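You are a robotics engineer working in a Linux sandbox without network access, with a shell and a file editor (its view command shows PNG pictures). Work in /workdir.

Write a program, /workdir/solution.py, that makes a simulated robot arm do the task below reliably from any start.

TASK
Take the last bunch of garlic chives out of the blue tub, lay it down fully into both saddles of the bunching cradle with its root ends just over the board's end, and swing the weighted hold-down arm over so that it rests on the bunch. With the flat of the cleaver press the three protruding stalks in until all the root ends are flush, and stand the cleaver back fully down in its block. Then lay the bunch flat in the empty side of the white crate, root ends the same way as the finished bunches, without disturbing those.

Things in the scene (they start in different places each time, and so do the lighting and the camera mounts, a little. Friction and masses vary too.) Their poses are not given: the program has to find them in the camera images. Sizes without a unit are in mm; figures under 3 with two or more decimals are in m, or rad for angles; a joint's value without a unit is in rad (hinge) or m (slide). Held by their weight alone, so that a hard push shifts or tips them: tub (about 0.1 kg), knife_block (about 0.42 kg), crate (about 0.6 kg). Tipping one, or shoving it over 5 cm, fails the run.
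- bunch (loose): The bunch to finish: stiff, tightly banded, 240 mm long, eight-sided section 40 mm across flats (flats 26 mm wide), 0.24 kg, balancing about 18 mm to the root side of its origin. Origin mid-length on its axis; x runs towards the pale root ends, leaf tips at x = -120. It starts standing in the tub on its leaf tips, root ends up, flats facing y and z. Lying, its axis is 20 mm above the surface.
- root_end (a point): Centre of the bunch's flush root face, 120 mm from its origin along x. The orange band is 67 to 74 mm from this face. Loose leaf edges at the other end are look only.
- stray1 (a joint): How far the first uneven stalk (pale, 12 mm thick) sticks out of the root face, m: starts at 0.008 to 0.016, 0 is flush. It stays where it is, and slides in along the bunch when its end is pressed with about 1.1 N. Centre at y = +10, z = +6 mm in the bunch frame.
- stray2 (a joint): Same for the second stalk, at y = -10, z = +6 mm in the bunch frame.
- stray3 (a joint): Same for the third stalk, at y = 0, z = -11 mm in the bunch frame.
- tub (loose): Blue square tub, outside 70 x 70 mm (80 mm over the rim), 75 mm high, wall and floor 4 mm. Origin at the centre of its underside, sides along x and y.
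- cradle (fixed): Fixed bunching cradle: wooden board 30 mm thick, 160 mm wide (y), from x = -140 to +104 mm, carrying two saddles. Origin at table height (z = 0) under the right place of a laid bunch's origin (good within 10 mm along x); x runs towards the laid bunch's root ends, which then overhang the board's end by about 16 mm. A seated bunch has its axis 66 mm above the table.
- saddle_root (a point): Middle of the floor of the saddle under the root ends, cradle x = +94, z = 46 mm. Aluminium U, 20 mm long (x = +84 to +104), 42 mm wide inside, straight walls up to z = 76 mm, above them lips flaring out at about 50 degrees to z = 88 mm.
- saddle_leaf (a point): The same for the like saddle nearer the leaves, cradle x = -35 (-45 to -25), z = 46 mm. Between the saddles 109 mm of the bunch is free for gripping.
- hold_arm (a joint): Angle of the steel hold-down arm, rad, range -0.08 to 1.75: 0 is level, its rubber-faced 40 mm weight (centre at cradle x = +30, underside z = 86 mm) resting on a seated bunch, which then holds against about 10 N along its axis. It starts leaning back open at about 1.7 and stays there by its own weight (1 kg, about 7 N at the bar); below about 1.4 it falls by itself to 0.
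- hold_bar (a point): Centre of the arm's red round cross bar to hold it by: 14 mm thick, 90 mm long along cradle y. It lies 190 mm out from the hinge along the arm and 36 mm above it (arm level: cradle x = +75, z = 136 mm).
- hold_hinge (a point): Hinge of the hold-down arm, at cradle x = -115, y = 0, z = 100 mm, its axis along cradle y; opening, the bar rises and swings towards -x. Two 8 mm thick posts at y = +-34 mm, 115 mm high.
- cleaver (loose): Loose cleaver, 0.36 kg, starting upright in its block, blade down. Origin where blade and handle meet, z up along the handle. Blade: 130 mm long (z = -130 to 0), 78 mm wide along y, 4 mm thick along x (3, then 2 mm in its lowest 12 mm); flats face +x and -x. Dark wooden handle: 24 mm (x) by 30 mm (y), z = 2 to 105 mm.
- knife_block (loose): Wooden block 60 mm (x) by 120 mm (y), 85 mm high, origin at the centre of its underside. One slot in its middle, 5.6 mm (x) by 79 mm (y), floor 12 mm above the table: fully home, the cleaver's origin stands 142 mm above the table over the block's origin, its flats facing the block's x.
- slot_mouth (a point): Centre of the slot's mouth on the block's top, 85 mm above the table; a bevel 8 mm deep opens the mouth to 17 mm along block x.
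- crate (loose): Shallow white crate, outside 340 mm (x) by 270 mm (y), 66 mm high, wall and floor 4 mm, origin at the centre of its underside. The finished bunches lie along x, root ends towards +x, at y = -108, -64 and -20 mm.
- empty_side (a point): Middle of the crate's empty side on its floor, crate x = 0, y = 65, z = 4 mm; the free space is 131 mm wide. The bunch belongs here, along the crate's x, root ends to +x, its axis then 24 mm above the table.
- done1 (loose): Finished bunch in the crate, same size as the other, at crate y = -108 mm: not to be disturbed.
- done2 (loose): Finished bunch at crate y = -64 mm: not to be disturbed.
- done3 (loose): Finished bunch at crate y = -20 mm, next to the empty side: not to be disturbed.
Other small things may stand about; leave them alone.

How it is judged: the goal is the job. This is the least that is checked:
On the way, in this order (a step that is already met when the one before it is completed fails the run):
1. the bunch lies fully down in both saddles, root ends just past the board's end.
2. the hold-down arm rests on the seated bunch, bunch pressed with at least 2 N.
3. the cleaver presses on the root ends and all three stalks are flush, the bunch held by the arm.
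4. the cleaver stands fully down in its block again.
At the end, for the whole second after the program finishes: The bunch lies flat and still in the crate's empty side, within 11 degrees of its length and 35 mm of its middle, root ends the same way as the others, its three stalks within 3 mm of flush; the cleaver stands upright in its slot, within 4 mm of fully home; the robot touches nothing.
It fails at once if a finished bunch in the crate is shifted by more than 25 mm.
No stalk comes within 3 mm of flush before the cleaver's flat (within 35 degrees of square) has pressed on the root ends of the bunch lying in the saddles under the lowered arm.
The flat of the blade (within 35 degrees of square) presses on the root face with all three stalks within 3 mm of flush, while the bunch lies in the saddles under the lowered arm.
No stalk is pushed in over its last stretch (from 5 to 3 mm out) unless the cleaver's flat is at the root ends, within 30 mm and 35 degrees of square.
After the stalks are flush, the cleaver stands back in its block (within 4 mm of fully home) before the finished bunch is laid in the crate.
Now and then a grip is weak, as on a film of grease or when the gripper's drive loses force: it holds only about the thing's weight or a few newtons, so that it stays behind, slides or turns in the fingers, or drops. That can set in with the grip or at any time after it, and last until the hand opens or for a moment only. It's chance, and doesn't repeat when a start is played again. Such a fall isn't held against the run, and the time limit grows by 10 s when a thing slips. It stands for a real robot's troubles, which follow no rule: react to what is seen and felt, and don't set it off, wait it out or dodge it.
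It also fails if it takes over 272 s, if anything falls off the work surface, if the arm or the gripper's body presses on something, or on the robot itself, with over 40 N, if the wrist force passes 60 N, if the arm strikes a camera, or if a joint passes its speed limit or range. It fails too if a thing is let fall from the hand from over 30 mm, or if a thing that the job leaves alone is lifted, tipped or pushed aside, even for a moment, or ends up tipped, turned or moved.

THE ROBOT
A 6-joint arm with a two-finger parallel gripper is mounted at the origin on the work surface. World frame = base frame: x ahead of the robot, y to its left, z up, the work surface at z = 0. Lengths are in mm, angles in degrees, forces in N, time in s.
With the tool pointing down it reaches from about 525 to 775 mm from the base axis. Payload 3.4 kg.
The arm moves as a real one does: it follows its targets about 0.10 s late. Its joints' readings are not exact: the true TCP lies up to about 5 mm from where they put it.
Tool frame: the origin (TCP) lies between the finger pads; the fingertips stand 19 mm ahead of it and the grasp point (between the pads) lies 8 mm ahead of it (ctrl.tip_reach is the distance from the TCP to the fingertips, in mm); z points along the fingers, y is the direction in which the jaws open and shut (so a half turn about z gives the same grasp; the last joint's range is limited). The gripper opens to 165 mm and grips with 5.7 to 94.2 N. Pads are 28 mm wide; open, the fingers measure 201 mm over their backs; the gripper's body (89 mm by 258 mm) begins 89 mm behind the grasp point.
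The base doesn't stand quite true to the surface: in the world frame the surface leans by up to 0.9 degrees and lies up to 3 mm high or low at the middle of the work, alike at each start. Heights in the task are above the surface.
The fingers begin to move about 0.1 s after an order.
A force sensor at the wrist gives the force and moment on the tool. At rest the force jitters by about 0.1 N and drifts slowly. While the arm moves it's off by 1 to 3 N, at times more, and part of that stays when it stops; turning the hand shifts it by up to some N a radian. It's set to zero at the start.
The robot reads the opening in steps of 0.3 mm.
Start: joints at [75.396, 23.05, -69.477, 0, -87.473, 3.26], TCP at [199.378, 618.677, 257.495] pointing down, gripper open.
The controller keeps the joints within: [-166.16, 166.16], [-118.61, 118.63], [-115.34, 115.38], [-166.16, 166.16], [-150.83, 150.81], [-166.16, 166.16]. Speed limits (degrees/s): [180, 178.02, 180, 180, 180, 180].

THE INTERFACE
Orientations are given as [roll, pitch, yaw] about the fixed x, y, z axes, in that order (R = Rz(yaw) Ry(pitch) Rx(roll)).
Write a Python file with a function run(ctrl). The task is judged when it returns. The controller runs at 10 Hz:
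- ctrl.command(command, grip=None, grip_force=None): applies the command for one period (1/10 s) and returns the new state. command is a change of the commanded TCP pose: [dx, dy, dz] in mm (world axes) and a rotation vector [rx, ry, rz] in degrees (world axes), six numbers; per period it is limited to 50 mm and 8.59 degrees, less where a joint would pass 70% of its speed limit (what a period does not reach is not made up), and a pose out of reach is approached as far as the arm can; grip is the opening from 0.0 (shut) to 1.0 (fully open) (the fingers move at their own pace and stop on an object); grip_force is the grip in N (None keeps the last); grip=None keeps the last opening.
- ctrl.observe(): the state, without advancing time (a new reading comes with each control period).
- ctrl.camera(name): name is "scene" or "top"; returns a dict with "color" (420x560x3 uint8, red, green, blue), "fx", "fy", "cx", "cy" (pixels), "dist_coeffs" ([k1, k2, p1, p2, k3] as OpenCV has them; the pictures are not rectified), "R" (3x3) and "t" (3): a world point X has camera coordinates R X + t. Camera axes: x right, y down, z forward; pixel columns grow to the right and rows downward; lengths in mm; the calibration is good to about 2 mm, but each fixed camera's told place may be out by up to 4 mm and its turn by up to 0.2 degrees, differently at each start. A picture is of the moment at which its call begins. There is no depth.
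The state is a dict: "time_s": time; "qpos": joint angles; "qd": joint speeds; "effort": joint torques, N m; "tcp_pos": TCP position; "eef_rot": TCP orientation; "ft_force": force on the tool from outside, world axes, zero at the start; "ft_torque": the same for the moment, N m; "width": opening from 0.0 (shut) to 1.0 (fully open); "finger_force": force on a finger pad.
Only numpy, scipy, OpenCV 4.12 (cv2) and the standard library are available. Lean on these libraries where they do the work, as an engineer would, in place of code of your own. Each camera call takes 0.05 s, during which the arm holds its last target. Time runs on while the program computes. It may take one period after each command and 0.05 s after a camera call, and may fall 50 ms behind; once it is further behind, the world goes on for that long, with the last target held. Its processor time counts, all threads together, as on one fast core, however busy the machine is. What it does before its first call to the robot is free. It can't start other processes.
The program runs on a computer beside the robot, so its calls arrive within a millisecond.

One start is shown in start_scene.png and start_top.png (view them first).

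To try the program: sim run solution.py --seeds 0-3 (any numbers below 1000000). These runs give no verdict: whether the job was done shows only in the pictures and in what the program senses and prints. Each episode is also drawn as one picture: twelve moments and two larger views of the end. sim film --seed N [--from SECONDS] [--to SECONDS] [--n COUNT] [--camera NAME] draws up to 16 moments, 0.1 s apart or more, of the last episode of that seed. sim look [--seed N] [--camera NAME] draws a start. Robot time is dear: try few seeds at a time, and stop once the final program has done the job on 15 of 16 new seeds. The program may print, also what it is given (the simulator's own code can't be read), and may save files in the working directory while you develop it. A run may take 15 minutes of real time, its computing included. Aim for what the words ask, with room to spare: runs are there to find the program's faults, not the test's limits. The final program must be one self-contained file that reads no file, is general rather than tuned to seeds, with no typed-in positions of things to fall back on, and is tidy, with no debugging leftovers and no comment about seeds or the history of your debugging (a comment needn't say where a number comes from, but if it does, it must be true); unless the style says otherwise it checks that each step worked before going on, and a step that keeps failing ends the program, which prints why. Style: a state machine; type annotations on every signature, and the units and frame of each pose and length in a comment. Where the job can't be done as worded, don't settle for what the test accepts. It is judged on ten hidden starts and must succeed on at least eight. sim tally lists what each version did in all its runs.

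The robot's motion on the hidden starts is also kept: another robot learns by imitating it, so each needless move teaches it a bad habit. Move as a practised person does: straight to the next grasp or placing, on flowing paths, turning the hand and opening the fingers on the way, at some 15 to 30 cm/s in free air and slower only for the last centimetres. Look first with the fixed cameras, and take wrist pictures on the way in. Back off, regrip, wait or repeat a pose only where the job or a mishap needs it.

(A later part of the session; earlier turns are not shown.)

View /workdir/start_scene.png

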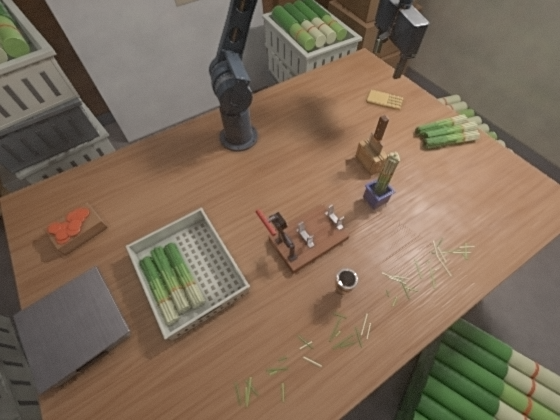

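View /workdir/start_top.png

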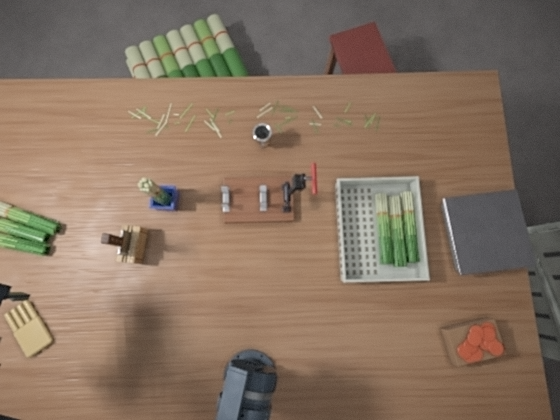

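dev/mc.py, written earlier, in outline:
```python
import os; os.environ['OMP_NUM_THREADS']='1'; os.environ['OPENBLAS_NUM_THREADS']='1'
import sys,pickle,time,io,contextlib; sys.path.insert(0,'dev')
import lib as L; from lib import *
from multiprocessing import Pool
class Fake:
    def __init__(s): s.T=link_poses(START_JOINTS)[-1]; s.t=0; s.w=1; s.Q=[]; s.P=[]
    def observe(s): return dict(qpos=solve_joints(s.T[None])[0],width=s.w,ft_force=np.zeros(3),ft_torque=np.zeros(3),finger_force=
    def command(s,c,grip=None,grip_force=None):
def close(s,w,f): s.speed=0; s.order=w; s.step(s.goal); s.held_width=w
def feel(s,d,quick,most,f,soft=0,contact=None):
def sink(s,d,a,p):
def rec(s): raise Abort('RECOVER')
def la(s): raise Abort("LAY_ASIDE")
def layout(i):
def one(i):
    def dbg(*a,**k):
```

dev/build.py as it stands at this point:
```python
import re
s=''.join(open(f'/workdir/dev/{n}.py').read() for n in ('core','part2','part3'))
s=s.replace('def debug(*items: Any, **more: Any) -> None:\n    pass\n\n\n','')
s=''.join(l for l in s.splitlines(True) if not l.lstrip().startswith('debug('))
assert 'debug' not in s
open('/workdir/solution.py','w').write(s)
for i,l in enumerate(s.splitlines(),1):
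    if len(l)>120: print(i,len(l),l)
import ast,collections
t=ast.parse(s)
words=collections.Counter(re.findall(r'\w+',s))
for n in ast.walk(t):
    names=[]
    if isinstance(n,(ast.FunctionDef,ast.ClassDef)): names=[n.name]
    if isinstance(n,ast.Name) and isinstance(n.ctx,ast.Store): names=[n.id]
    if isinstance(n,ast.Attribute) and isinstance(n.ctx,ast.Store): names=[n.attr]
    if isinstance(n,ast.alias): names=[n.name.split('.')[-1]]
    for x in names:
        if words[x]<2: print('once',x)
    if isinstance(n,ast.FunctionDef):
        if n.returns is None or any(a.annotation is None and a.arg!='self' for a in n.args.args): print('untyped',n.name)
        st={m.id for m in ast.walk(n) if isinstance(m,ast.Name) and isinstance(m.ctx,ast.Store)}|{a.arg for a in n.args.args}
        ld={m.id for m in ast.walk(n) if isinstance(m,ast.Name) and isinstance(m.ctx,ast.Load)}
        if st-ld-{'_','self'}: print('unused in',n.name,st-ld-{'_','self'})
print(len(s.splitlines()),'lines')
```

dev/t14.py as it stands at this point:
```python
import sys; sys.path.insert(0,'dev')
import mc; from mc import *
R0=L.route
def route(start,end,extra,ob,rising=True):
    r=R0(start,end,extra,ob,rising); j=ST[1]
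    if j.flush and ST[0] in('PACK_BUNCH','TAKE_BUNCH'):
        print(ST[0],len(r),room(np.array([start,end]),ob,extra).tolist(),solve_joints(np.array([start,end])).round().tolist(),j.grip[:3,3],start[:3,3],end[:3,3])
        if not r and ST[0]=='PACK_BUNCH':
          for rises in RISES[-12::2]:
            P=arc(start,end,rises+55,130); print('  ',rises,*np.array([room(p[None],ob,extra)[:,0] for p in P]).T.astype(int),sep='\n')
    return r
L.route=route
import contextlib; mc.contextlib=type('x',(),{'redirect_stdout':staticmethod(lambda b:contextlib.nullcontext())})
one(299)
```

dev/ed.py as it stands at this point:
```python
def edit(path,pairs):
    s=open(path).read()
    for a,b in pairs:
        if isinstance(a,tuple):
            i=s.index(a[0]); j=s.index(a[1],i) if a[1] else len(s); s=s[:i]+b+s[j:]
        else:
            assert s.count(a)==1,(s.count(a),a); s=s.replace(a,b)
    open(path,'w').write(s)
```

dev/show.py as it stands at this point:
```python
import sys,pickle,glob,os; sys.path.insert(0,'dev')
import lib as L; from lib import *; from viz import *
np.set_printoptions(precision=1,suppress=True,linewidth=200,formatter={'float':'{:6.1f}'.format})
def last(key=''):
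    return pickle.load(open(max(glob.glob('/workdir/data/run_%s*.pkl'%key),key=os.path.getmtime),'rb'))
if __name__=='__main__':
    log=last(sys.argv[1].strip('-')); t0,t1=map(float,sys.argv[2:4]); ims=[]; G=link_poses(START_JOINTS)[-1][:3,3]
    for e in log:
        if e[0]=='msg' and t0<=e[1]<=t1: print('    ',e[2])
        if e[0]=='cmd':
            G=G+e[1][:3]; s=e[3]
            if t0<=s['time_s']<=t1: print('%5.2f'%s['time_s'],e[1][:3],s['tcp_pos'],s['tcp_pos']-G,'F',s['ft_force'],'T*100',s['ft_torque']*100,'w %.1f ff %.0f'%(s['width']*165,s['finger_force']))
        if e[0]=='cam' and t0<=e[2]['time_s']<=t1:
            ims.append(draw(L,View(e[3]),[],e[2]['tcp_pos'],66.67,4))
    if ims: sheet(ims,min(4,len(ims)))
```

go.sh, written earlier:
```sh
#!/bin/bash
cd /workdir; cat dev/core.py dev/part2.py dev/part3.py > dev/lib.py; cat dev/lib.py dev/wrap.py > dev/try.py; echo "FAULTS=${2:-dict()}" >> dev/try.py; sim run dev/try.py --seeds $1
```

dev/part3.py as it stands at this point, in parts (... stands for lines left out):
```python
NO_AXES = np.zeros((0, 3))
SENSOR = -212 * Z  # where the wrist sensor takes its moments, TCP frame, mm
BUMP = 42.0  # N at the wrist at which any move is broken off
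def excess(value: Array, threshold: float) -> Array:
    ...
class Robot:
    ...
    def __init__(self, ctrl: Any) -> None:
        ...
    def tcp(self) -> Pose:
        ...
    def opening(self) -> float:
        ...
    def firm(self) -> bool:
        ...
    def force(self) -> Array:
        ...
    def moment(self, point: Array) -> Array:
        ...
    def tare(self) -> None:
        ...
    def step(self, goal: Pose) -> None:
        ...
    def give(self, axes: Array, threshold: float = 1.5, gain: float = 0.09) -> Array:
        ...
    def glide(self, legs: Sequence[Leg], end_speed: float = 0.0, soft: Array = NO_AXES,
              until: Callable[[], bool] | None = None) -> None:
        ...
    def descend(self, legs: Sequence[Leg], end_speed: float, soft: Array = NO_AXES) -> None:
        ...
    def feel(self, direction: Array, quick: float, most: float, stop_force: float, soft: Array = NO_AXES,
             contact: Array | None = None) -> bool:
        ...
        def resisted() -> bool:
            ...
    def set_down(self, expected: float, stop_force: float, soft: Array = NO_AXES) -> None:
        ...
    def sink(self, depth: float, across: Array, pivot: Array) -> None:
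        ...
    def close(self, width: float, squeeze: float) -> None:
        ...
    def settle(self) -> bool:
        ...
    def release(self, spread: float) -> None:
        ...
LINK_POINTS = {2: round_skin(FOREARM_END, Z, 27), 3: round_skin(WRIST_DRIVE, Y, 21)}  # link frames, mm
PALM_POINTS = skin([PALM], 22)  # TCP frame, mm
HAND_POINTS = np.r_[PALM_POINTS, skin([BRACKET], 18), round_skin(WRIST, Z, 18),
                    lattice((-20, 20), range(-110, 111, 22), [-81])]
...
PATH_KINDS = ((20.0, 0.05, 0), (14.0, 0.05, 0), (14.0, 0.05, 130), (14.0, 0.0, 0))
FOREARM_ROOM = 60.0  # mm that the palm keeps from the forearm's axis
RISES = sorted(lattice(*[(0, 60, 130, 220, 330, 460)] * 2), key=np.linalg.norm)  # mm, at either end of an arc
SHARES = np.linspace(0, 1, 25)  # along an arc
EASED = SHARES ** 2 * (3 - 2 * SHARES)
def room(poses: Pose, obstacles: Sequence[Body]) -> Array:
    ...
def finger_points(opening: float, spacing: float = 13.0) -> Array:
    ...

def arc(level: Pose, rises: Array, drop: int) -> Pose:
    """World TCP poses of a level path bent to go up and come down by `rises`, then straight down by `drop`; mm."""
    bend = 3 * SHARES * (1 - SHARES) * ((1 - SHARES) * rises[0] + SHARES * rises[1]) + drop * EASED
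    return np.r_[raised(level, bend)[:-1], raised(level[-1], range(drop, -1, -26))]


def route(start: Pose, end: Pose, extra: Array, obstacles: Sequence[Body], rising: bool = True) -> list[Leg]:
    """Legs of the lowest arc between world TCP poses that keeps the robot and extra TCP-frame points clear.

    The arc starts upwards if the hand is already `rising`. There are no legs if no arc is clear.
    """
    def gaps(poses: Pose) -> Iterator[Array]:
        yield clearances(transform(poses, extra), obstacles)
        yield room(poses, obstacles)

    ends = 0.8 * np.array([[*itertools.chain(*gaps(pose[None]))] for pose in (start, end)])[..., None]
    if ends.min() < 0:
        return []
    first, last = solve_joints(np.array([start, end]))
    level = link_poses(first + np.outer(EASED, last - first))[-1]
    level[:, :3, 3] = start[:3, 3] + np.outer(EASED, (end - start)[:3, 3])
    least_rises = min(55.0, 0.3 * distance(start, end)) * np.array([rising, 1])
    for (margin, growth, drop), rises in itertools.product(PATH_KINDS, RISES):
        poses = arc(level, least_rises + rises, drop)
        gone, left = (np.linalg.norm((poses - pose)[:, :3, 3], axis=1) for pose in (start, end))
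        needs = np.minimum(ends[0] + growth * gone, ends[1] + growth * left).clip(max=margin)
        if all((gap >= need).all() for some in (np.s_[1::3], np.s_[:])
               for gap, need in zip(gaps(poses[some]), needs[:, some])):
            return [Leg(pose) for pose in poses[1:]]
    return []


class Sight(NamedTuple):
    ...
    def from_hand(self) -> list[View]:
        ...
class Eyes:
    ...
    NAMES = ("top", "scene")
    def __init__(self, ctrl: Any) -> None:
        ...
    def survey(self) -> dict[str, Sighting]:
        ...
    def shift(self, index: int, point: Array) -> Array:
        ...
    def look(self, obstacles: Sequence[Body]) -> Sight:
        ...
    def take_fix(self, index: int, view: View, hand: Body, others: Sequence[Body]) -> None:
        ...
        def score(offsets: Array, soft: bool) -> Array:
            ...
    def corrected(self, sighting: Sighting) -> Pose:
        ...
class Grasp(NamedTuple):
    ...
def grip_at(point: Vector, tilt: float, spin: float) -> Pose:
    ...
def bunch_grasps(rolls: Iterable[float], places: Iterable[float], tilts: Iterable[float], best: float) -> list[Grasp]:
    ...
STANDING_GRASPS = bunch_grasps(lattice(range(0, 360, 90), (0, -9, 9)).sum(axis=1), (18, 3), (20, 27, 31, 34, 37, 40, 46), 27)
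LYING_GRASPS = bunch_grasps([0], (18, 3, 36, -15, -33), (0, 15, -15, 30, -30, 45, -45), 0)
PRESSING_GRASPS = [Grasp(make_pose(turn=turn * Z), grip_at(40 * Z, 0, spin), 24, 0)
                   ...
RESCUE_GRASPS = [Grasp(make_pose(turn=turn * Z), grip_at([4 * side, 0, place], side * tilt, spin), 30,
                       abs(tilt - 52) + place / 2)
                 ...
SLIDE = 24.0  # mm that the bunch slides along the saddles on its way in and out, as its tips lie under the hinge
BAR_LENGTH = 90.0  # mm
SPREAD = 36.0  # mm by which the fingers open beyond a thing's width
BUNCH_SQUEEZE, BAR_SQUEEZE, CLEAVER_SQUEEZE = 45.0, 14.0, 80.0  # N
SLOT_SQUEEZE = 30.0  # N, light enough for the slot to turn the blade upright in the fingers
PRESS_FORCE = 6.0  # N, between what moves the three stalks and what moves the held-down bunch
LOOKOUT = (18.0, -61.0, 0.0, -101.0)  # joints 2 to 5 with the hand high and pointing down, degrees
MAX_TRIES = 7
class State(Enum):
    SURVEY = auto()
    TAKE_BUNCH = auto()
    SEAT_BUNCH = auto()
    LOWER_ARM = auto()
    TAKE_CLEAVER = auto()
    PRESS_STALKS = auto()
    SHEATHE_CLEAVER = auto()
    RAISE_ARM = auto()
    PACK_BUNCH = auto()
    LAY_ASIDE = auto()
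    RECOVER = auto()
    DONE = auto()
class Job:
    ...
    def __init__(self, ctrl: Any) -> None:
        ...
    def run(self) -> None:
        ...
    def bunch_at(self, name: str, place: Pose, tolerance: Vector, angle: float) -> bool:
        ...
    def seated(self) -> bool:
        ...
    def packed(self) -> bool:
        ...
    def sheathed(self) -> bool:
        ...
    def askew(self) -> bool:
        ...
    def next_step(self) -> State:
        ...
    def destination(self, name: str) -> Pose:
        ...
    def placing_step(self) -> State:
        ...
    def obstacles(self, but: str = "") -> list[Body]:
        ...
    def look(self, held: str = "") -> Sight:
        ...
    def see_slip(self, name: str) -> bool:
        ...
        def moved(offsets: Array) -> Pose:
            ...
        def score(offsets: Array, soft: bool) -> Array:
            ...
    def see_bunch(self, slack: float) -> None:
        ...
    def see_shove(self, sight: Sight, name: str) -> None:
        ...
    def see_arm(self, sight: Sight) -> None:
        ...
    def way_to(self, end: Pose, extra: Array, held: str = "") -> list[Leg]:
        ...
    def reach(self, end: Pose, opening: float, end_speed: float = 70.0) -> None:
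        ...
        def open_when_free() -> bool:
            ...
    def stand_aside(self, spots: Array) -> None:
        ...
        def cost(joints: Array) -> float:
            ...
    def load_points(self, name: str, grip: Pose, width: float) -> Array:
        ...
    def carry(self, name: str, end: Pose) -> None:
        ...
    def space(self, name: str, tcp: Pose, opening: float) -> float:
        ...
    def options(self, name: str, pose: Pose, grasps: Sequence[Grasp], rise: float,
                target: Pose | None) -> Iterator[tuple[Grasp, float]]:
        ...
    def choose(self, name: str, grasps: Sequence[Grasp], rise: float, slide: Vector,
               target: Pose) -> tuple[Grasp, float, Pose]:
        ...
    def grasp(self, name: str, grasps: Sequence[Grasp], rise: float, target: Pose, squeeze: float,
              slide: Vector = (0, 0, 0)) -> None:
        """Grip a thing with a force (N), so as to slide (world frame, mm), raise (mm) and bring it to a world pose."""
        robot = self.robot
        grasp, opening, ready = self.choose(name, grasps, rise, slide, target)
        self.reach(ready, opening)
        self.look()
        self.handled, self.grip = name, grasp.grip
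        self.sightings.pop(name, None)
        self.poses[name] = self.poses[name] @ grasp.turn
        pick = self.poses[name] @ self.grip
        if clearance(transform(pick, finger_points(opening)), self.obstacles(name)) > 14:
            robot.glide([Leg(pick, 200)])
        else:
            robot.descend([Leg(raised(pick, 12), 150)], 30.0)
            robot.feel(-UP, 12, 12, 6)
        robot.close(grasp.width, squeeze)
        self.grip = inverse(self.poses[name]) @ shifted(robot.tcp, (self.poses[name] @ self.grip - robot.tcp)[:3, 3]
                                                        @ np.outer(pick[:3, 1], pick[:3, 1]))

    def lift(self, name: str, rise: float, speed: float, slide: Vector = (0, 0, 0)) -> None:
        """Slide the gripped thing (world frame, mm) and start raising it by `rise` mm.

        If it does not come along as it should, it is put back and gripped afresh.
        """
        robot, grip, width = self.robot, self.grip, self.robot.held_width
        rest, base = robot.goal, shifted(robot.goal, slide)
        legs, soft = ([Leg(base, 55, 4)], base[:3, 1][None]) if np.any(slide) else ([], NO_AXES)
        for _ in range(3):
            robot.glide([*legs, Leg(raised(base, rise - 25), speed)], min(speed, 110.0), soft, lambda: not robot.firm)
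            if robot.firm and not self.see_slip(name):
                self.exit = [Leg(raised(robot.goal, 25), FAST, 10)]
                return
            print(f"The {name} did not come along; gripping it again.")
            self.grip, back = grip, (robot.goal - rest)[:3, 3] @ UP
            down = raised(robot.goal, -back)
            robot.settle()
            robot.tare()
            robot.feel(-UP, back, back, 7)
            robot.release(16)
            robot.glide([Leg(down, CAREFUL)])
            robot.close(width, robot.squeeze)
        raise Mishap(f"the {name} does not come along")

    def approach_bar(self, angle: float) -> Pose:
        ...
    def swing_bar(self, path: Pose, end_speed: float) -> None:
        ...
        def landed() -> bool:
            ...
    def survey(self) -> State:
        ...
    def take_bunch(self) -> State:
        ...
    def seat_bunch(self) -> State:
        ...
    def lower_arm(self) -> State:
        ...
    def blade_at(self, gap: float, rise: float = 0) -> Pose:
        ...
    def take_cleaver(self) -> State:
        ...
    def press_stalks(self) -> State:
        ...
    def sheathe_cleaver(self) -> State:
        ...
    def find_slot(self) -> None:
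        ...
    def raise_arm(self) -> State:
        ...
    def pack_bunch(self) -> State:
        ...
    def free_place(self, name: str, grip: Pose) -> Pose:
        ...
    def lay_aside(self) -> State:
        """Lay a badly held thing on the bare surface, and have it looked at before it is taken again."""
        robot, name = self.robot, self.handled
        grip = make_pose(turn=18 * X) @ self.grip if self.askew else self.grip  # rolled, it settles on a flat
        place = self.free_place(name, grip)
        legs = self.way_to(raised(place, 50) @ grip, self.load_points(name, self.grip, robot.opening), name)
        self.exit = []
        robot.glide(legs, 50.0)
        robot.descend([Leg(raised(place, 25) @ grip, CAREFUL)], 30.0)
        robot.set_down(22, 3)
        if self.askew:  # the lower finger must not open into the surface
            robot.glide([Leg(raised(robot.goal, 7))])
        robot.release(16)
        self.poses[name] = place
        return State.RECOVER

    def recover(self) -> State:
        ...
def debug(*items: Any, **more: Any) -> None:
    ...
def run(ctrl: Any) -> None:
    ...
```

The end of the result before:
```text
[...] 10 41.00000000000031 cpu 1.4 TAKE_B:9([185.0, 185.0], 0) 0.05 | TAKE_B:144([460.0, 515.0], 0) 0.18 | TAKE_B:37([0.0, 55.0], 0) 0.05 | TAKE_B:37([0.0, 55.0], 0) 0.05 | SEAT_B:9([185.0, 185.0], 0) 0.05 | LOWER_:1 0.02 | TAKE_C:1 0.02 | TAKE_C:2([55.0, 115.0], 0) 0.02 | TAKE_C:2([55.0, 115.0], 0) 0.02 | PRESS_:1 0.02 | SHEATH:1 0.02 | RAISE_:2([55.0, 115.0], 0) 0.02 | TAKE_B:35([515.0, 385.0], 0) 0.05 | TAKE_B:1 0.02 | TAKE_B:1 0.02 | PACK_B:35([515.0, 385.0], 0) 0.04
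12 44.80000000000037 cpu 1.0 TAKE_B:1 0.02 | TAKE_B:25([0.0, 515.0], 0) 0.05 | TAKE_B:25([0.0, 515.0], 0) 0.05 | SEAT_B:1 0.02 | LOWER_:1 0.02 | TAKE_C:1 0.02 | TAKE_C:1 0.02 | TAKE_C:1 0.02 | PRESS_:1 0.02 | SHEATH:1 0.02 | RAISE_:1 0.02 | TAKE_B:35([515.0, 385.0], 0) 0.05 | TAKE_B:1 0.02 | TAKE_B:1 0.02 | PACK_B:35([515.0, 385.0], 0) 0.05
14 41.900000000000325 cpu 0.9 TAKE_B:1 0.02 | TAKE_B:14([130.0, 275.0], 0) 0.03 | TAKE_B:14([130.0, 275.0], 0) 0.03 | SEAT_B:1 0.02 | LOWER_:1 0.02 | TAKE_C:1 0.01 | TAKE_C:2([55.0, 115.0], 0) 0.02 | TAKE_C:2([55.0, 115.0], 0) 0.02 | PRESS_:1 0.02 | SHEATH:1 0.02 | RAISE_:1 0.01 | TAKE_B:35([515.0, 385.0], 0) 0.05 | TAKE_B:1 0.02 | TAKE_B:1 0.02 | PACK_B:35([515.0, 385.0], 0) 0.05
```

```bash
cd /workdir && cat > dev/t17.py <<'E'
import sys; sys.path.insert(0,'dev')
import mc; from mc import *
keep=[]; F0=mc.Fake
def mk(): keep.append(F0()); return keep[-1]
mc.Fake=mk
def go(a):
    kind,i=a; s=np.linspace(0,1,25 if kind==0 else 31); L.SHARES=s
    L.EASED=s*s*(3-2*s) if kind==0 else s**3*(10-15*s+6*s*s)
    r=one(i); c=keep[-1]; d={}
    for st in ('SEAT_BUNCH','LOWER_ARM','TAKE_CLEAVER','PRESS_STALKS','SHEATHE_CLEAVER','RAISE_ARM','PACK_BUNCH'):
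        P=np.array([p[0][:3,3] for p in c.P if p[2]==st]); d[st]=(P[:,2].max(),np.linalg.norm(np.diff(P,axis=0),axis=1).sum(),len(P)/10)
    return r[4],d
for kind in (0,1):
    R=Pool().map(go,[(kind,i) for i in range(0,48,2)])
    print(kind,np.mean([r[0] for r in R]),{k:np.mean([r[1][k] for r in R],0).round(1).tolist() for k in R[0][1]})
E
python3 dev/t17.py
```

```text
0 42.316666666667 {'SEAT_BUNCH': [329.7, 561.6, 5.0], 'LOWER_ARM': [336.3, 733.0, 6.2], 'TAKE_CLEAVER': [308.4, 496.4, 4.5], 'PRESS_STALKS': [309.9, 280.6, 2.4], 'SHEATHE_CLEAVER': [312.2, 355.4, 3.5], 'RAISE_ARM': [302.0, 745.9, 6.6], 'PACK_BUNCH': [466.5, 1066.6, 6.1]}
1 42.391666666667 {'SEAT_BUNCH': [331.1, 575.7, 5.1], 'LOWER_ARM': [343.7, 744.6, 6.2], 'TAKE_CLEAVER': [313.2, 508.5, 4.6], 'PRESS_STALKS': [311.2, 287.6, 2.5], 'SHEATHE_CLEAVER': [313.5, 362.3, 3.5], 'RAISE_ARM': [304.7, 756.8, 6.6], 'PACK_BUNCH': [414.8, 1008.0, 5.9]}
```

```bash
cd /workdir && time timeout 900 python3 dev/mc.py "[1070,784,773,13,57,65,125,161,247,299,301,353,385,99,377,249,63,217,409,663,348,64,95,146,10,17,72,93,100,149,139,280,38,392]+list(range(1100,1600))"; python3 dev/build.py
```

```text
1523 RECOVER SEAT_BUNCH: there is no clear way for the bunch ['(np.float64(20.0), 76.0, False, 33)', 'SEAT_B@4', 'RECOVE@4'] tub 460 334 -19 block 598 246 70 cradle 618 -17 82
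1 bad of 534 time [40.2 43.1 44.4 44.8]
no-target choices [] along fingers 104
cpu [0.7 1.  1.8 3.8]
least [(10, 'PACK_BUNCH', 99), (10, 'PACK_BUNCH', 161), (10, 'PACK_BUNCH', 301), (10, 'PACK_BUNCH', 1200), (10, 'PACK_BUNCH', 1239), (10, 'PACK_BUNCH', 1253), (11, 'PACK_BUNCH', 65), (11, 'PACK_BUNCH', 385), (11, 'PACK_BUNCH', 1155), (11, 'PACK_BUNCH', 1171), (11, 'PACK_BUNCH', 1235), (11, 'PACK_BUNCH', 1245), (11, 'PACK_BUNCH', 1292), (11, 'PACK_BUNCH', 1307)]
[ 79.2  70.9 113.2  76.9 144.1 161.5]
1112 125 STANDING_GRASPS = bunch_grasps(lattice(range(0, 360, 90), (0, -9, 9)).sum(axis=1), (18, 3), (20, 27, 31, 34, 37, 40, 46), 27)
1411 122                 if goal is None or route(raised(shifted(pick, slide), rise), raised(goal @ grasp.grip, 60), load, others):
once annotations
once numpy
unused in score {'soft'}
unused in score {'soft'}
1710 lines

real	3m43.192s
user	14m46.152s
sys	0m0.394s
```

```bash
cd /workdir && cat > dev/t14.py <<'E'
import sys; sys.path.insert(0,'dev')
import mc; from mc import *
R0=L.route; A0=L.arc; last=[]
def arc(*a): last[:]=[A0(*a),a[1:]]; return last[0]
L.arc=arc
def route(start,end,extra,ob,rising=True):
    r=R0(start,end,extra,ob,rising); j=ST[1]
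    print(ST[0],len(r),start[:3,3],end[:3,3],last[1])
    if r: P=last[0]; print(room(P,ob).astype(int),clearances(transform(P,extra),ob).astype(int))
    return r
L.route=route
import contextlib; mc.contextlib=type('x',(),{'redirect_stdout':staticmethod(lambda b:contextlib.nullcontext())})
one(1523)
E
python3 dev/t14.py | tail -12
```

```text
TAKE_BUNCH 24 [456.7 340.3 247.2] [623.   30.  135.5] (array([115., 515.]), 0)
[30 30 30 30 30 30 30 30 30 30 30 30 30 30 30 30 30 30 30 30 30 30 30 30 30] [30 30 30 30 30 30 30  7 13 30 30 30 30 30 30 30 30 30 30 30 30 30 30 21  8]
TAKE_BUNCH 0 [199.4 618.7 257.5] [456.8 340.3 232.2] (array([460., 515.]), 0)
TAKE_BUNCH 24 [199.4 618.7 257.5] [471.6 381.6 180.3] (array([ 0., 55.]), 0)
[30 30 30 30 30 30 30 30 30 30 30 30 30 30 30 30 30 30 30 30 30 30 30 30 30] [30 30 30 30 30 30 30 30 30 30 30 30 30 30 30 30 30 30 30 24 18 14 16 19 20]
TAKE_BUNCH 24 [199.4 618.7 257.5] [471.6 381.6 180.3] (array([ 0., 55.]), 0)
[30 30 30 30 30 30 30 30 30 30 30 30 30 30 30 30 30 30 30 30 30 30 30 30 30] [30 30 30 30 30 30 30 30 30 30 30 30 30 30 30 30 30 30 30 24 18 14 16 19 20]
SEAT_BUNCH 0 [456.7 340.3 247.2] [623.   29.9 133.5] (array([515., 515.]), 0)
SEAT_BUNCH: there is no clear way for the bunch
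```

```bash
cd /workdir && python3 - <<'E'
import sys; sys.path.insert(0,'dev')
from ed import edit
edit('dev/part3.py',[
("def route(start: Pose, end: Pose, extra: Array, obstacles: Sequence[Body], rising: bool = True) -> list[Leg]:",
 "def route(start: Pose, end: Pose, extra: Array, obstacles: Sequence[Body], rising: bool = True,\n          kinds: Sequence[tuple[float, float, int]] = PATH_KINDS) -> list[Leg]:"),
("itertools.product(PATH_KINDS, RISES)","itertools.product(kinds, RISES)"),
("""                if goal is None or route(raised(shifted(pick, slide), rise), raised(goal @ grasp.grip, 60), load, others):
""","""                lifted = raised(shifted(pick, slide), rise)
                if goal is None or route(lifted, raised(goal @ grasp.grip, 58), load, others, kinds=PATH_KINDS[:-1]):
"""),
("STANDING_GRASPS = bunch_grasps(lattice(range(0, 360, 90), (0, -9, 9)).sum(axis=1), (18, 3), (20, 27, 31, 34, 37, 40, 46), 27)",
"STANDING_GRASPS = bunch_grasps(lattice(range(0, 360, 90), (0, -9, 9)).sum(axis=1), (18, 3),\n                               (20, 27, 31, 34, 37, 40, 46), 27)"),
("""    ends = 0.8 * np.array([[*itertools.chain(*gaps(pose[None]))] for pose in (start, end)])[..., None]
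""","""    ends = 0.8 * np.array([list(gaps(pose[None])) for pose in (start, end)])
"""),
("""    def gaps(poses: Pose) -> Iterator[Array]:
""","""    def gaps(poses: Pose) -> Iterator[Array]:  # mm; the quicker check comes first
"""),
("""        self.handled, self.grip = name, grasp.grip
""","""        self.handled, self.grip = name, grasp.grip
"""),
])
E
cat dev/core.py dev/part2.py dev/part3.py > dev/lib.py; time timeout 900 python3 dev/mc.py "[1523,1070,784,773,13,57,65,125,161,247,299,301,353,385,99,377,249,63,217,409,663,348,64,95,146,10,17,72,93,100,149,139,280,38,392]+list(range(1601,2000,2))"; python3 dev/build.py
```

```text
0 bad of 235 time [40.2 42.6 44.4 45. ]
no-target choices [] along fingers 44
cpu [0.8 1.  2.1 3.1]
least [(10, 'PACK_BUNCH', 99), (10, 'PACK_BUNCH', 161), (10, 'PACK_BUNCH', 301), (10, 'PACK_BUNCH', 1623), (11, 'PACK_BUNCH', 65), (11, 'PACK_BUNCH', 385), (11, 'PACK_BUNCH', 1613), (11, 'PACK_BUNCH', 1913), (12, 'LOWER_ARM', 1627), (12, 'LOWER_ARM', 1639), (12, 'LOWER_ARM', 1697), (12, 'LOWER_ARM', 1727), (12, 'LOWER_ARM', 1839), (12, 'LOWER_ARM', 1891)]
[ 80.4  71.7 113.3  75.6 137.2 159.5]
once annotations
once numpy
unused in score {'soft'}
unused in score {'soft'}
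1713 lines

real	1m39.002s
user	6m27.042s
sys	0m0.340s
```

```bash
cd /workdir && dev/go.sh 110,7 "{'81043':[('SEAT_BUNCH1',0,20,22,46,0)]}"
```

```text
seed 110: ran (51.28 s, 1.58 s of it while the program computed)
  peaks (forces smoothed over 0.04 s; joint_speed as a share of its limit): {'wrist_N': 19.56, 'joint_speed': 0.34}
  printed:
      0.0 == SURVEY
      0.0 == TAKE_BUNCH
      0.0 choice 20.0 76.0 False 33
      4.7 close 39.8 45.0 [ 0.5  0.5 -0.8]
      5.4 inhand bunch 0.84 +0.02 [-5.6  4.2 -6.8] False
      5.4 == SEAT_BUNCH
      9.5 inhand bunch 2.61 +0.01 [1.2 3.1 5. ] False
     11.1 sunk [23.6  0.3  5.5] [ 0. -0. -0.] [-0.2  0.5  0.7]
     12.2 slid 0.5 -0.4 -0.6 [-1.4  1.2  6.7]
     12.4 == LOWER_ARM
     14.3 band 45.35359
     14.3 see_bunch 0.68 -1.0
     15.4 close 89.8 14.0 [-2.8 -2.9  2.2]
     19.1 lowered True 0.9 [-7.6 -2.1  1.5]
     19.3 == TAKE_CLEAVER
     19.3 choice 0 60.0 False 82
     22.9 close 23.6 79.9 [ 0.1 -0.4  1.7]
     24.0 inhand cleaver 2.88 +-0.09 [ 2.5  0.3 -0.4] False
     24.0 drawn 46.9
     24.0 == PRESS_STALKS
     25.3 inhand cleaver 2.43 +-0.03 [ 3.1  0.  -0.9] False
     27.5 pressed True -0.3 -7.9
     27.5 == SHEATHE_CLEAVER
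     29.1 inhand cleaver 2.90 +0.02 [2.9 1.6 0.9] False
     30.3 entered 59.5 [-0.2 -0.5 -0. ]
     31.9 home -0.1 [-2.3 -2.5 14.4]
     32.1 == RAISE_ARM
     35.4 close 89.8 14.0 [ 0.4 -0.   0.5]
     38.8 == TAKE_BUNCH
     38.8 choice 0.0 76.0 False 55
     41.9 close 39.8 45.0 [-0.5 -0.2 -0.3]
     42.8 inhand bunch 2.58 +-0.00 [0.8 1.2 1.5] False
     42.8 == PACK_BUNCH
     46.9 inhand bunch 0.98 +0.00 [0. 0. 0.] False
     48.7 packed [ 0.2 -0.3  0.1]
     49.9 band 23.661755
     49.9 see_bunch 0.33 -4.0
    Done.
    log 63799
seed 7: ran (83.58 s, 2.48 s of it while the program computed)
  peaks (forces smoothed over 0.04 s; joint_speed as a share of its limit): {'wrist_N': 50.13, 'joint_speed': 0.46}
  printed:
      0.0 == SURVEY
      0.0 == TAKE_BUNCH
      0.0 choice 0.0 76.0 False 85
      6.8 close 39.8 44.8 [ 0.8 -0.9  3. ]
      7.5 inhand bunch 0.77 +0.00 [ 1.3 -6.3  3. ] False
      7.5 == SEAT_BUNCH
      9.4 STAGED FAULT SEAT_BUNCH1
      9.8 inhand bunch 1.35 +0.77 [ 0.1 27.3 -7.9] True
    SEAT_BUNCH: the thing slipped out of the fingers
     10.0 == RECOVER
     13.0 see_shove tub 2.78 +-0.00 [-0.2  0.9 -0. ] [-0.   0.   0.2]
     13.0 see_shove block 1.55 +-0.00 [ 0.5 -0.1  0. ] [-0.   0.   0.4]
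     13.0 see_shove crate 3.10 +-0.00 [-1.5 -0.  -0. ] [0. 0. 0.]
     13.0 search upright 0.0 [ -0.9 -10.1   0. ] [ 10.  -10.5   0.1]
     13.0 search 0.87 [597.6  55.   81.8] [84.4  2.7]
     13.0 band 30.901987
     13.0 == TAKE_BUNCH
     13.0 choice 0.0 76.0 False 55
     16.7 close 43.7 44.5 [2.  0.7 2.9]
     17.2 inhand bunch 2.29 +0.02 [-2.7 -4.7  7.1] False
     17.2 == LAY_ASIDE
    LAY_ASIDE: the hand bumped into something
     21.2 == RECOVER
    RECOVER: the hand bumped into something
     21.9 == RECOVER
     24.7 see_shove tub 2.88 +-0.00 [-0.1  0.3 -0. ] [-0.   0.   0.5]
     24.7 see_shove block 1.61 +-0.00 [1.  0.4 0. ] [-0.   0.   0.7]
     24.7 see_shove crate 3.16 +-0.00 [-3.2 -0.1 -0. ] [0. 0. 0.]
     24.7 search 0.85 [725.1 106.7  24.1] [91.2  3.1]
     24.7 band 37.03171
     24.7 band 36.842175
     24.7 search [726.8 103.8  24.9] 21.0 90.5 -3.0 2.62 2.58 [727.2 103.9  24.9]
     24.7 == TAKE_BUNCH
     24.7 choice 18.0 76.0 False 55
     28.7 close 39.8 45.0 [-0.2  0.1 -1.8]
     29.2 inhand bunch 2.42 +0.00 [6.2 0.  0. ] True
    The bunch did not come along; gripping it again.
     31.9 close 39.8 45.0 [-0.2  1.   0.2]
     32.4 inhand bunch 2.39 +0.01 [5.5 0.  0. ] True
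    The bunch did not come along; gripping it again.
     35.1 close 39.8 45.0 [-0.1 -0.8  0.8]
     35.6 inhand bunch 2.36 +0.02 [6.2 0.  0. ] True
    The bunch did not come along; gripping it again.
     38.3 close 39.8 45.0 [-0.7  0.1  0.4]
    TAKE_BUNCH: the bunch does not come along
     38.3 == RECOVER
     38.6 == SEAT_BUNCH
     41.0 inhand bunch 2.62 +-0.00 [3.4 0.  1.2] False
     42.7 sunk [24.1 -0.4  5.6] [ 0.   0.  -0.2] [ 2.2 -0.5  1.5]
     44.1 slid -0.4 -1.8 0.4 [-7.7 -0.3 24.5]
     44.3 == LOWER_ARM
     46.2 band 42.185356
     46.2 see_bunch 0.64 3.0
     47.3 close 89.8 14.0 [-15.3   0.2  12.5]
     50.7 lowered True -0.1 [ 1.4 -5.2  3.1]
     50.9 == TAKE_CLEAVER
     50.9 choice 0 60.0 False 82
     54.7 close 23.6 80.0 [-0.1 -0.7  1.7]
     55.8 inhand cleaver 2.58 +-0.00 [-0.   0.  -1.1] False
     55.8 drawn 43.2
     55.8 == PRESS_STALKS
     57.5 inhand cleaver 2.05 +-0.00 [ 1.6 -6.5 -3.9] False
     59.4 pressed True 2.3 -7.9
     59.4 == SHEATHE_CLEAVER
     61.3 inhand cleaver 2.95 +-0.02 [-1.6  1.2 -0.4] False
     62.5 entered 59.5 [ 0.3 -0.4  0.2]
     64.1 home -0.0 [-3.1 -3.8 15.6]
     64.3 == RAISE_ARM
     67.9 close 89.8 14.0 [-12.3  -3.   14.6]
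     71.3 == TAKE_BUNCH
     71.3 choice 0.0 76.0 False 55
     74.4 close 39.8 44.9 [-0.6  0.   0.3]
     75.3 inhand bunch 2.29 +0.06 [-1.2  0.  10.8] False
     75.3 == PACK_BUNCH
     79.5 inhand bunch 1.40 +0.01 [-2.6 -3.8  7.6] False
     81.0 packed [ 0.3 -0.3  2.9]
     82.2 band 15.696701
     82.2 see_bunch 0.34 -3.0
    Done.
    log 81043
seed 7 drawn, picture: /workdir/pics/film_86_7.png
seed 110 drawn, picture: /workdir/pics/film_86_110.png
2 run
```

```bash
cd /workdir && python3 dev/show.py 81043 19.4 22.4
```

```text
19.48 [   0.0   -0.0   -3.0] [ 741.9  127.7   54.3] [  -0.1   -0.1    3.6] F [  -3.8   -3.3   -2.8] T*100 [ -12.9  -48.5   -4.7] w 43.7 ff 45
19.57 [   0.0   -0.0   -3.0] [ 742.1  127.8   51.2] [   0.0   -0.0    3.5] F [  -3.5   -3.1   -2.4] T*100 [ -12.8  -47.5   -5.0] w 43.7 ff 45
19.68 [   0.0   -0.0   -3.0] [ 742.1  127.8   48.0] [   0.1   -0.1    3.3] F [  -3.8   -2.9   -2.6] T*100 [ -12.9  -47.0   -4.4] w 43.7 ff 45
19.77 [   0.0   -0.0   -3.0] [ 742.1  127.8   44.7] [  -0.0   -0.0    3.0] F [  -3.9   -3.7   -2.7] T*100 [ -12.5  -48.0   -4.7] w 43.7 ff 45
19.88 [   0.0   -0.0   -3.0] [ 742.1  127.8   41.6] [  -0.0    0.1    2.9] F [  -3.4   -2.9   -2.5] T*100 [ -13.5  -47.3   -4.6] w 43.7 ff 45
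19.98 [   0.0   -0.0   -2.0] [ 742.1  127.9   38.7] [  -0.1    0.1    2.0] F [  -3.7   -3.3   -2.8] T*100 [ -12.4  -48.6   -4.7] w 43.7 ff 45
20.07 [   0.0   -0.0   -1.0] [ 742.0  127.8   36.6] [  -0.1    0.0    0.9] F [  -3.5   -3.3   -2.4] T*100 [ -13.2  -47.7   -3.9] w 43.7 ff 45
20.18 [   0.0   -0.0   -1.0] [ 742.1  127.9   35.5] [  -0.1    0.1    0.8] F [  -3.4   -3.2   -2.2] T*100 [ -13.1  -47.8   -3.2] w 43.7 ff 45
20.27 [   0.0   -0.0   -1.0] [ 742.2  127.9   34.7] [  -0.0    0.1    1.0] F [  -3.5   -3.0   -2.5] T*100 [ -12.4  -47.4   -4.6] w 43.7 ff 45
20.38 [   0.0   -0.0   -1.0] [ 742.2  127.9   33.8] [   0.0    0.1    1.1] F [  -3.6   -3.3   -0.7] T*100 [ -12.1  -41.2   -3.9] w 43.7 ff 47
20.48 [   0.0   -0.0   -1.0] [ 742.3  127.9   33.7] [   0.1    0.2    2.0] F [  -5.8   -3.7    3.2] T*100 [ -22.7   17.3   -3.1] w 43.7 ff 50
20.57 [   0.0    0.0    0.0] [ 742.3  127.9   33.6] [   0.1    0.2    1.9] F [  -6.2   -3.9    9.0] T*100 [ -24.8   54.2   -3.1] w 43.7 ff 54
20.68 [  -0.0    0.0    2.3] [ 742.3  127.9   33.6] [   0.1    0.1   -0.5] F [  -6.2   -3.8    9.0] T*100 [ -24.7   53.4   -2.9] w 43.7 ff 54
20.77 [  -0.0    0.0    3.0] [ 742.3  127.9   33.6] [   0.2    0.1   -3.5] F [  -6.3   -3.8    9.0] T*100 [ -24.9   53.0   -4.3] w 43.7 ff 54
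20.88 [  -0.0    0.0    1.6] [ 742.3  127.9   33.6] [   0.2    0.1   -5.1] F [  -6.3   -3.8    8.9] T*100 [ -25.1   53.7   -2.7] w 43.7 ff 54
20.98 [   0.0    0.0    0.0] [ 742.3  127.9   33.6] [   0.1    0.1   -5.1] F [  -6.2   -3.8    9.0] T*100 [ -25.2   53.4   -3.2] w 43.7 ff 54
21.07 [   0.0    0.0    0.0] [ 737.3  127.8   35.6] [  -4.8    0.0   -3.1] F [ -27.7   -1.7   40.2] T*100 [  23.8  680.2  -15.5] w 55.7 ff 20
21.18 [  -4.8    0.0   -3.1] [ 735.9  127.9   36.1] [  -1.4    0.0    0.5] F [ -26.6   -3.7   45.5] T*100 [ -25.4  677.2  -10.0] w 58.8 ff 23
     == RECOVER
21.27 [   0.0    0.0    0.0] [ 735.7  127.9   36.3] [  -1.6    0.1    0.7] F [ -22.4   -4.1   44.0] T*100 [ -32.1  567.9   -8.6] w 59.3 ff 22
21.38 [   0.0    0.0    0.0] [ 735.7  127.9   36.3] [  -1.6    0.1    0.7] F [ -21.7   -3.7   43.7] T*100 [ -26.1  551.5   -8.8] w 59.3 ff 22
21.48 [   0.0    0.0    0.0] [ 735.7  127.9   36.3] [  -1.7    0.0    0.7] F [ -21.6   -3.8   43.8] T*100 [ -25.3  549.6   -8.1] w 59.3 ff 22
21.57 [  -0.0    0.0    3.3] [ 735.6  127.9   36.3] [  -1.7    0.1   -2.6] F [ -19.1   -3.3   42.4] T*100 [ -14.2  481.5  -10.2] w 59.3 ff 21
21.68 [  -0.1    0.0    8.5] [ 735.5  127.8   36.5] [  -1.6   -0.0  -10.8] F [ -12.8   -2.8   21.0] T*100 [   4.6  263.7  -10.2] w 59.3 ff 10
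21.77 [  -0.1    0.1   13.9] [ 735.7  127.8   38.2] [  -1.4   -0.1  -23.1] F [  -2.8   -3.7   -0.9] T*100 [ -10.5  -38.3   -3.5] w 59.6 ff 0
21.88 [  -1.4   -0.1  -23.1] [ 735.0  127.6   44.6] [  -0.7   -0.2    6.4] F [  -1.7   -2.8    3.0] T*100 [  -4.1  -43.5   -5.4] w 59.6 ff 0
     == RECOVER
21.98 [   0.0    0.0    0.0] [ 735.4  127.7   42.5] [  -0.3   -0.1    4.3] F [  -4.0   -3.0   -0.5] T*100 [  -9.4  -31.8   -4.2] w 59.6 ff 0
22.07 [   0.0    0.0    0.0] [ 736.2  127.9   40.6] [   0.6    0.1    2.5] F [  -3.7   -3.3    0.7] T*100 [  -9.5  -31.0   -4.3] w 59.6 ff 0
22.18 [   0.0    0.0    0.0] [ 736.2  127.9   40.1] [   0.6    0.1    2.0] F [  -3.7   -3.2    0.3] T*100 [  -9.3  -29.1   -4.2] w 59.6 ff 0
22.27 [  -0.0    0.0    3.3] [ 736.2  127.9   39.9] [   0.6    0.1   -1.5] F [  -3.7   -3.4    0.6] T*100 [ -10.5  -30.2   -3.4] w 59.6 ff 0
22.38 [  -0.1    0.0    8.4] [ 736.2  127.9   39.9] [   0.7   -0.0   -9.9] F [  -3.7   -3.3    0.6] T*100 [  -9.5  -29.5   -4.2] w 59.6 ff 0
```

```bash
cd /workdir && python3 - <<'E'
import sys; sys.path.insert(0,'dev')
from ed import edit
edit('dev/part3.py',[
("""        if self.askew:  # the lower finger must not open into the surface
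            robot.glide([Leg(raised(robot.goal, 7))])
""","""        if self.askew:  # the lower finger must not open into the surface
            touched = robot.tcp
            robot.glide([Leg(raised(robot.goal, 20), 25)], until=lambda: (robot.tcp - touched)[:3, 3] @ UP > 4)
"""),
("""            if robot.firm and not self.see_slip(name):
""","""            if robot.firm and not (self.see_slip(name) and distance(grip, self.grip) > 12):
"""),
])
E
dev/go.sh 7 "{'81043':[('SEAT_BUNCH1',0,20,22,46,0)]}"
```

```text
seed 7: ran (74.47 s, 2.47 s of it while the program computed)
  peaks (forces smoothed over 0.04 s; joint_speed as a share of its limit): {'wrist_N': 25.04, 'joint_speed': 0.46}
  printed:
      0.0 == SURVEY
      0.0 == TAKE_BUNCH
      0.0 choice 0.0 76.0 False 85
      6.7 close 39.8 44.8 [ 1.4 -1.   3.2]
      7.4 inhand bunch 0.76 +-0.00 [ 1.5 -3.7  1.9] False
      7.4 == SEAT_BUNCH
      9.4 STAGED FAULT SEAT_BUNCH1
      9.7 inhand bunch 1.30 +0.83 [ 0.1 27.3 -7.9] True
    SEAT_BUNCH: the thing slipped out of the fingers
      9.9 == RECOVER
     12.9 see_shove tub 2.79 +-0.00 [-0.2  1.1 -0. ] [0. 0. 0.]
     12.9 see_shove block 1.58 +-0.00 [ 0.5 -0.1  0. ] [-0.   0.   0.7]
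     12.9 see_shove crate 3.10 +0.00 [0. 0. 0.] [0. 0. 0.]
     12.9 search upright 0.0 [-2.1 -7.4  0. ] [ 11.  -10.6   0.1]
     12.9 search 0.87 [597.5  54.9  81.5] [84.4  2. ]
     12.9 band 31.28445
     12.9 == TAKE_BUNCH
     12.9 choice 0.0 76.0 False 55
     16.6 close 43.7 44.5 [1.4 1.3 2.4]
     17.1 inhand bunch 2.29 +0.02 [-0.8 -4.7  7.1] False
     17.1 == LAY_ASIDE
     21.4 == RECOVER
     24.2 see_shove tub 2.92 +-0.00 [-0.2  0.9 -0. ] [-0.   0.   0.5]
     24.2 see_shove block 1.60 +-0.00 [1.2 0.2 0. ] [-0.   0.   0.6]
     24.2 see_shove crate 3.15 +-0.00 [-2.6 -0.1 -0. ] [0. 0. 0.]
     24.2 search 0.85 [731.6 108.9  22.6] [90.   1.8]
     24.2 band 35.58959
     24.2 band 35.588932
     24.2 search [732.5 104.8  25. ] 21.0 90.0 -2.4 2.63 2.60 [732.8 104.8  25. ]
     24.2 == TAKE_BUNCH
     24.2 choice 18.0 76.0 False 55
     28.2 close 39.8 45.0 [-0.1  0.2 -1.8]
     28.7 inhand bunch 2.54 +0.00 [5.8 0.  0. ] True
     28.7 == SEAT_BUNCH
     30.1 inhand bunch 2.61 +-0.00 [-1.2  0.   0.5] False
     31.7 sunk [23.9 -0.4  5.9] [-0.   0.  -0.1] [2.1 0.4 1.8]
     32.8 slid -0.7 -0.6 0.7 [-2.1 -0.1  7.9]
     33.0 == LOWER_ARM
     34.8 band 42.600285
     34.8 see_bunch 0.61 -4.0
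     35.9 close 89.8 14.0 [-4.3  0.7  1.3]
     39.3 lowered True 0.3 [ 1.9 -4.9  2.9]
     39.5 == TAKE_CLEAVER
     39.5 choice 0 60.0 False 82
     43.3 close 23.6 80.0 [ 0.  -0.1  1.2]
     44.4 inhand cleaver 2.67 +0.01 [ 2.5 -7.2 -5.6] False
     44.4 drawn 41.7
     44.4 == PRESS_STALKS
     46.1 inhand cleaver 2.00 +0.00 [ 1.9 -5.6 -3.7] False
     48.5 pressed True -2.7 -7.9
     48.5 == SHEATHE_CLEAVER
     50.5 inhand cleaver 2.94 +-0.02 [-1.   1.2 -0.4] False
     51.7 entered 59.5 [ 0.   0.3 -0.6]
     53.3 home -0.1 [-2.7 -3.4 15.2]
     53.5 == RAISE_ARM
     57.1 close 89.8 14.0 [-0.1 -1.6  0.4]
     60.5 == TAKE_BUNCH
     60.5 choice 0.0 76.0 False 55
     63.6 close 39.8 45.0 [0.2 0.2 0.3]
    The bunch did not come along; gripping it again.
     64.8 close 39.8 44.9 [ 3.9 -0.4 -2.9]
     65.7 inhand bunch 2.53 +-0.00 [-0.8 -1.1  2. ] False
     65.7 == PACK_BUNCH
     69.9 inhand bunch 1.27 +-0.00 [-1.4  0.   0. ] False
     71.8 packed [ 0.1 -0.1 -1.4]
     73.1 band 14.9269495
     73.1 see_bunch 0.33 -7.0
    Done.
    log 81043
seed 7 drawn, picture: /workdir/pics/film_87_7.png
1 run
```

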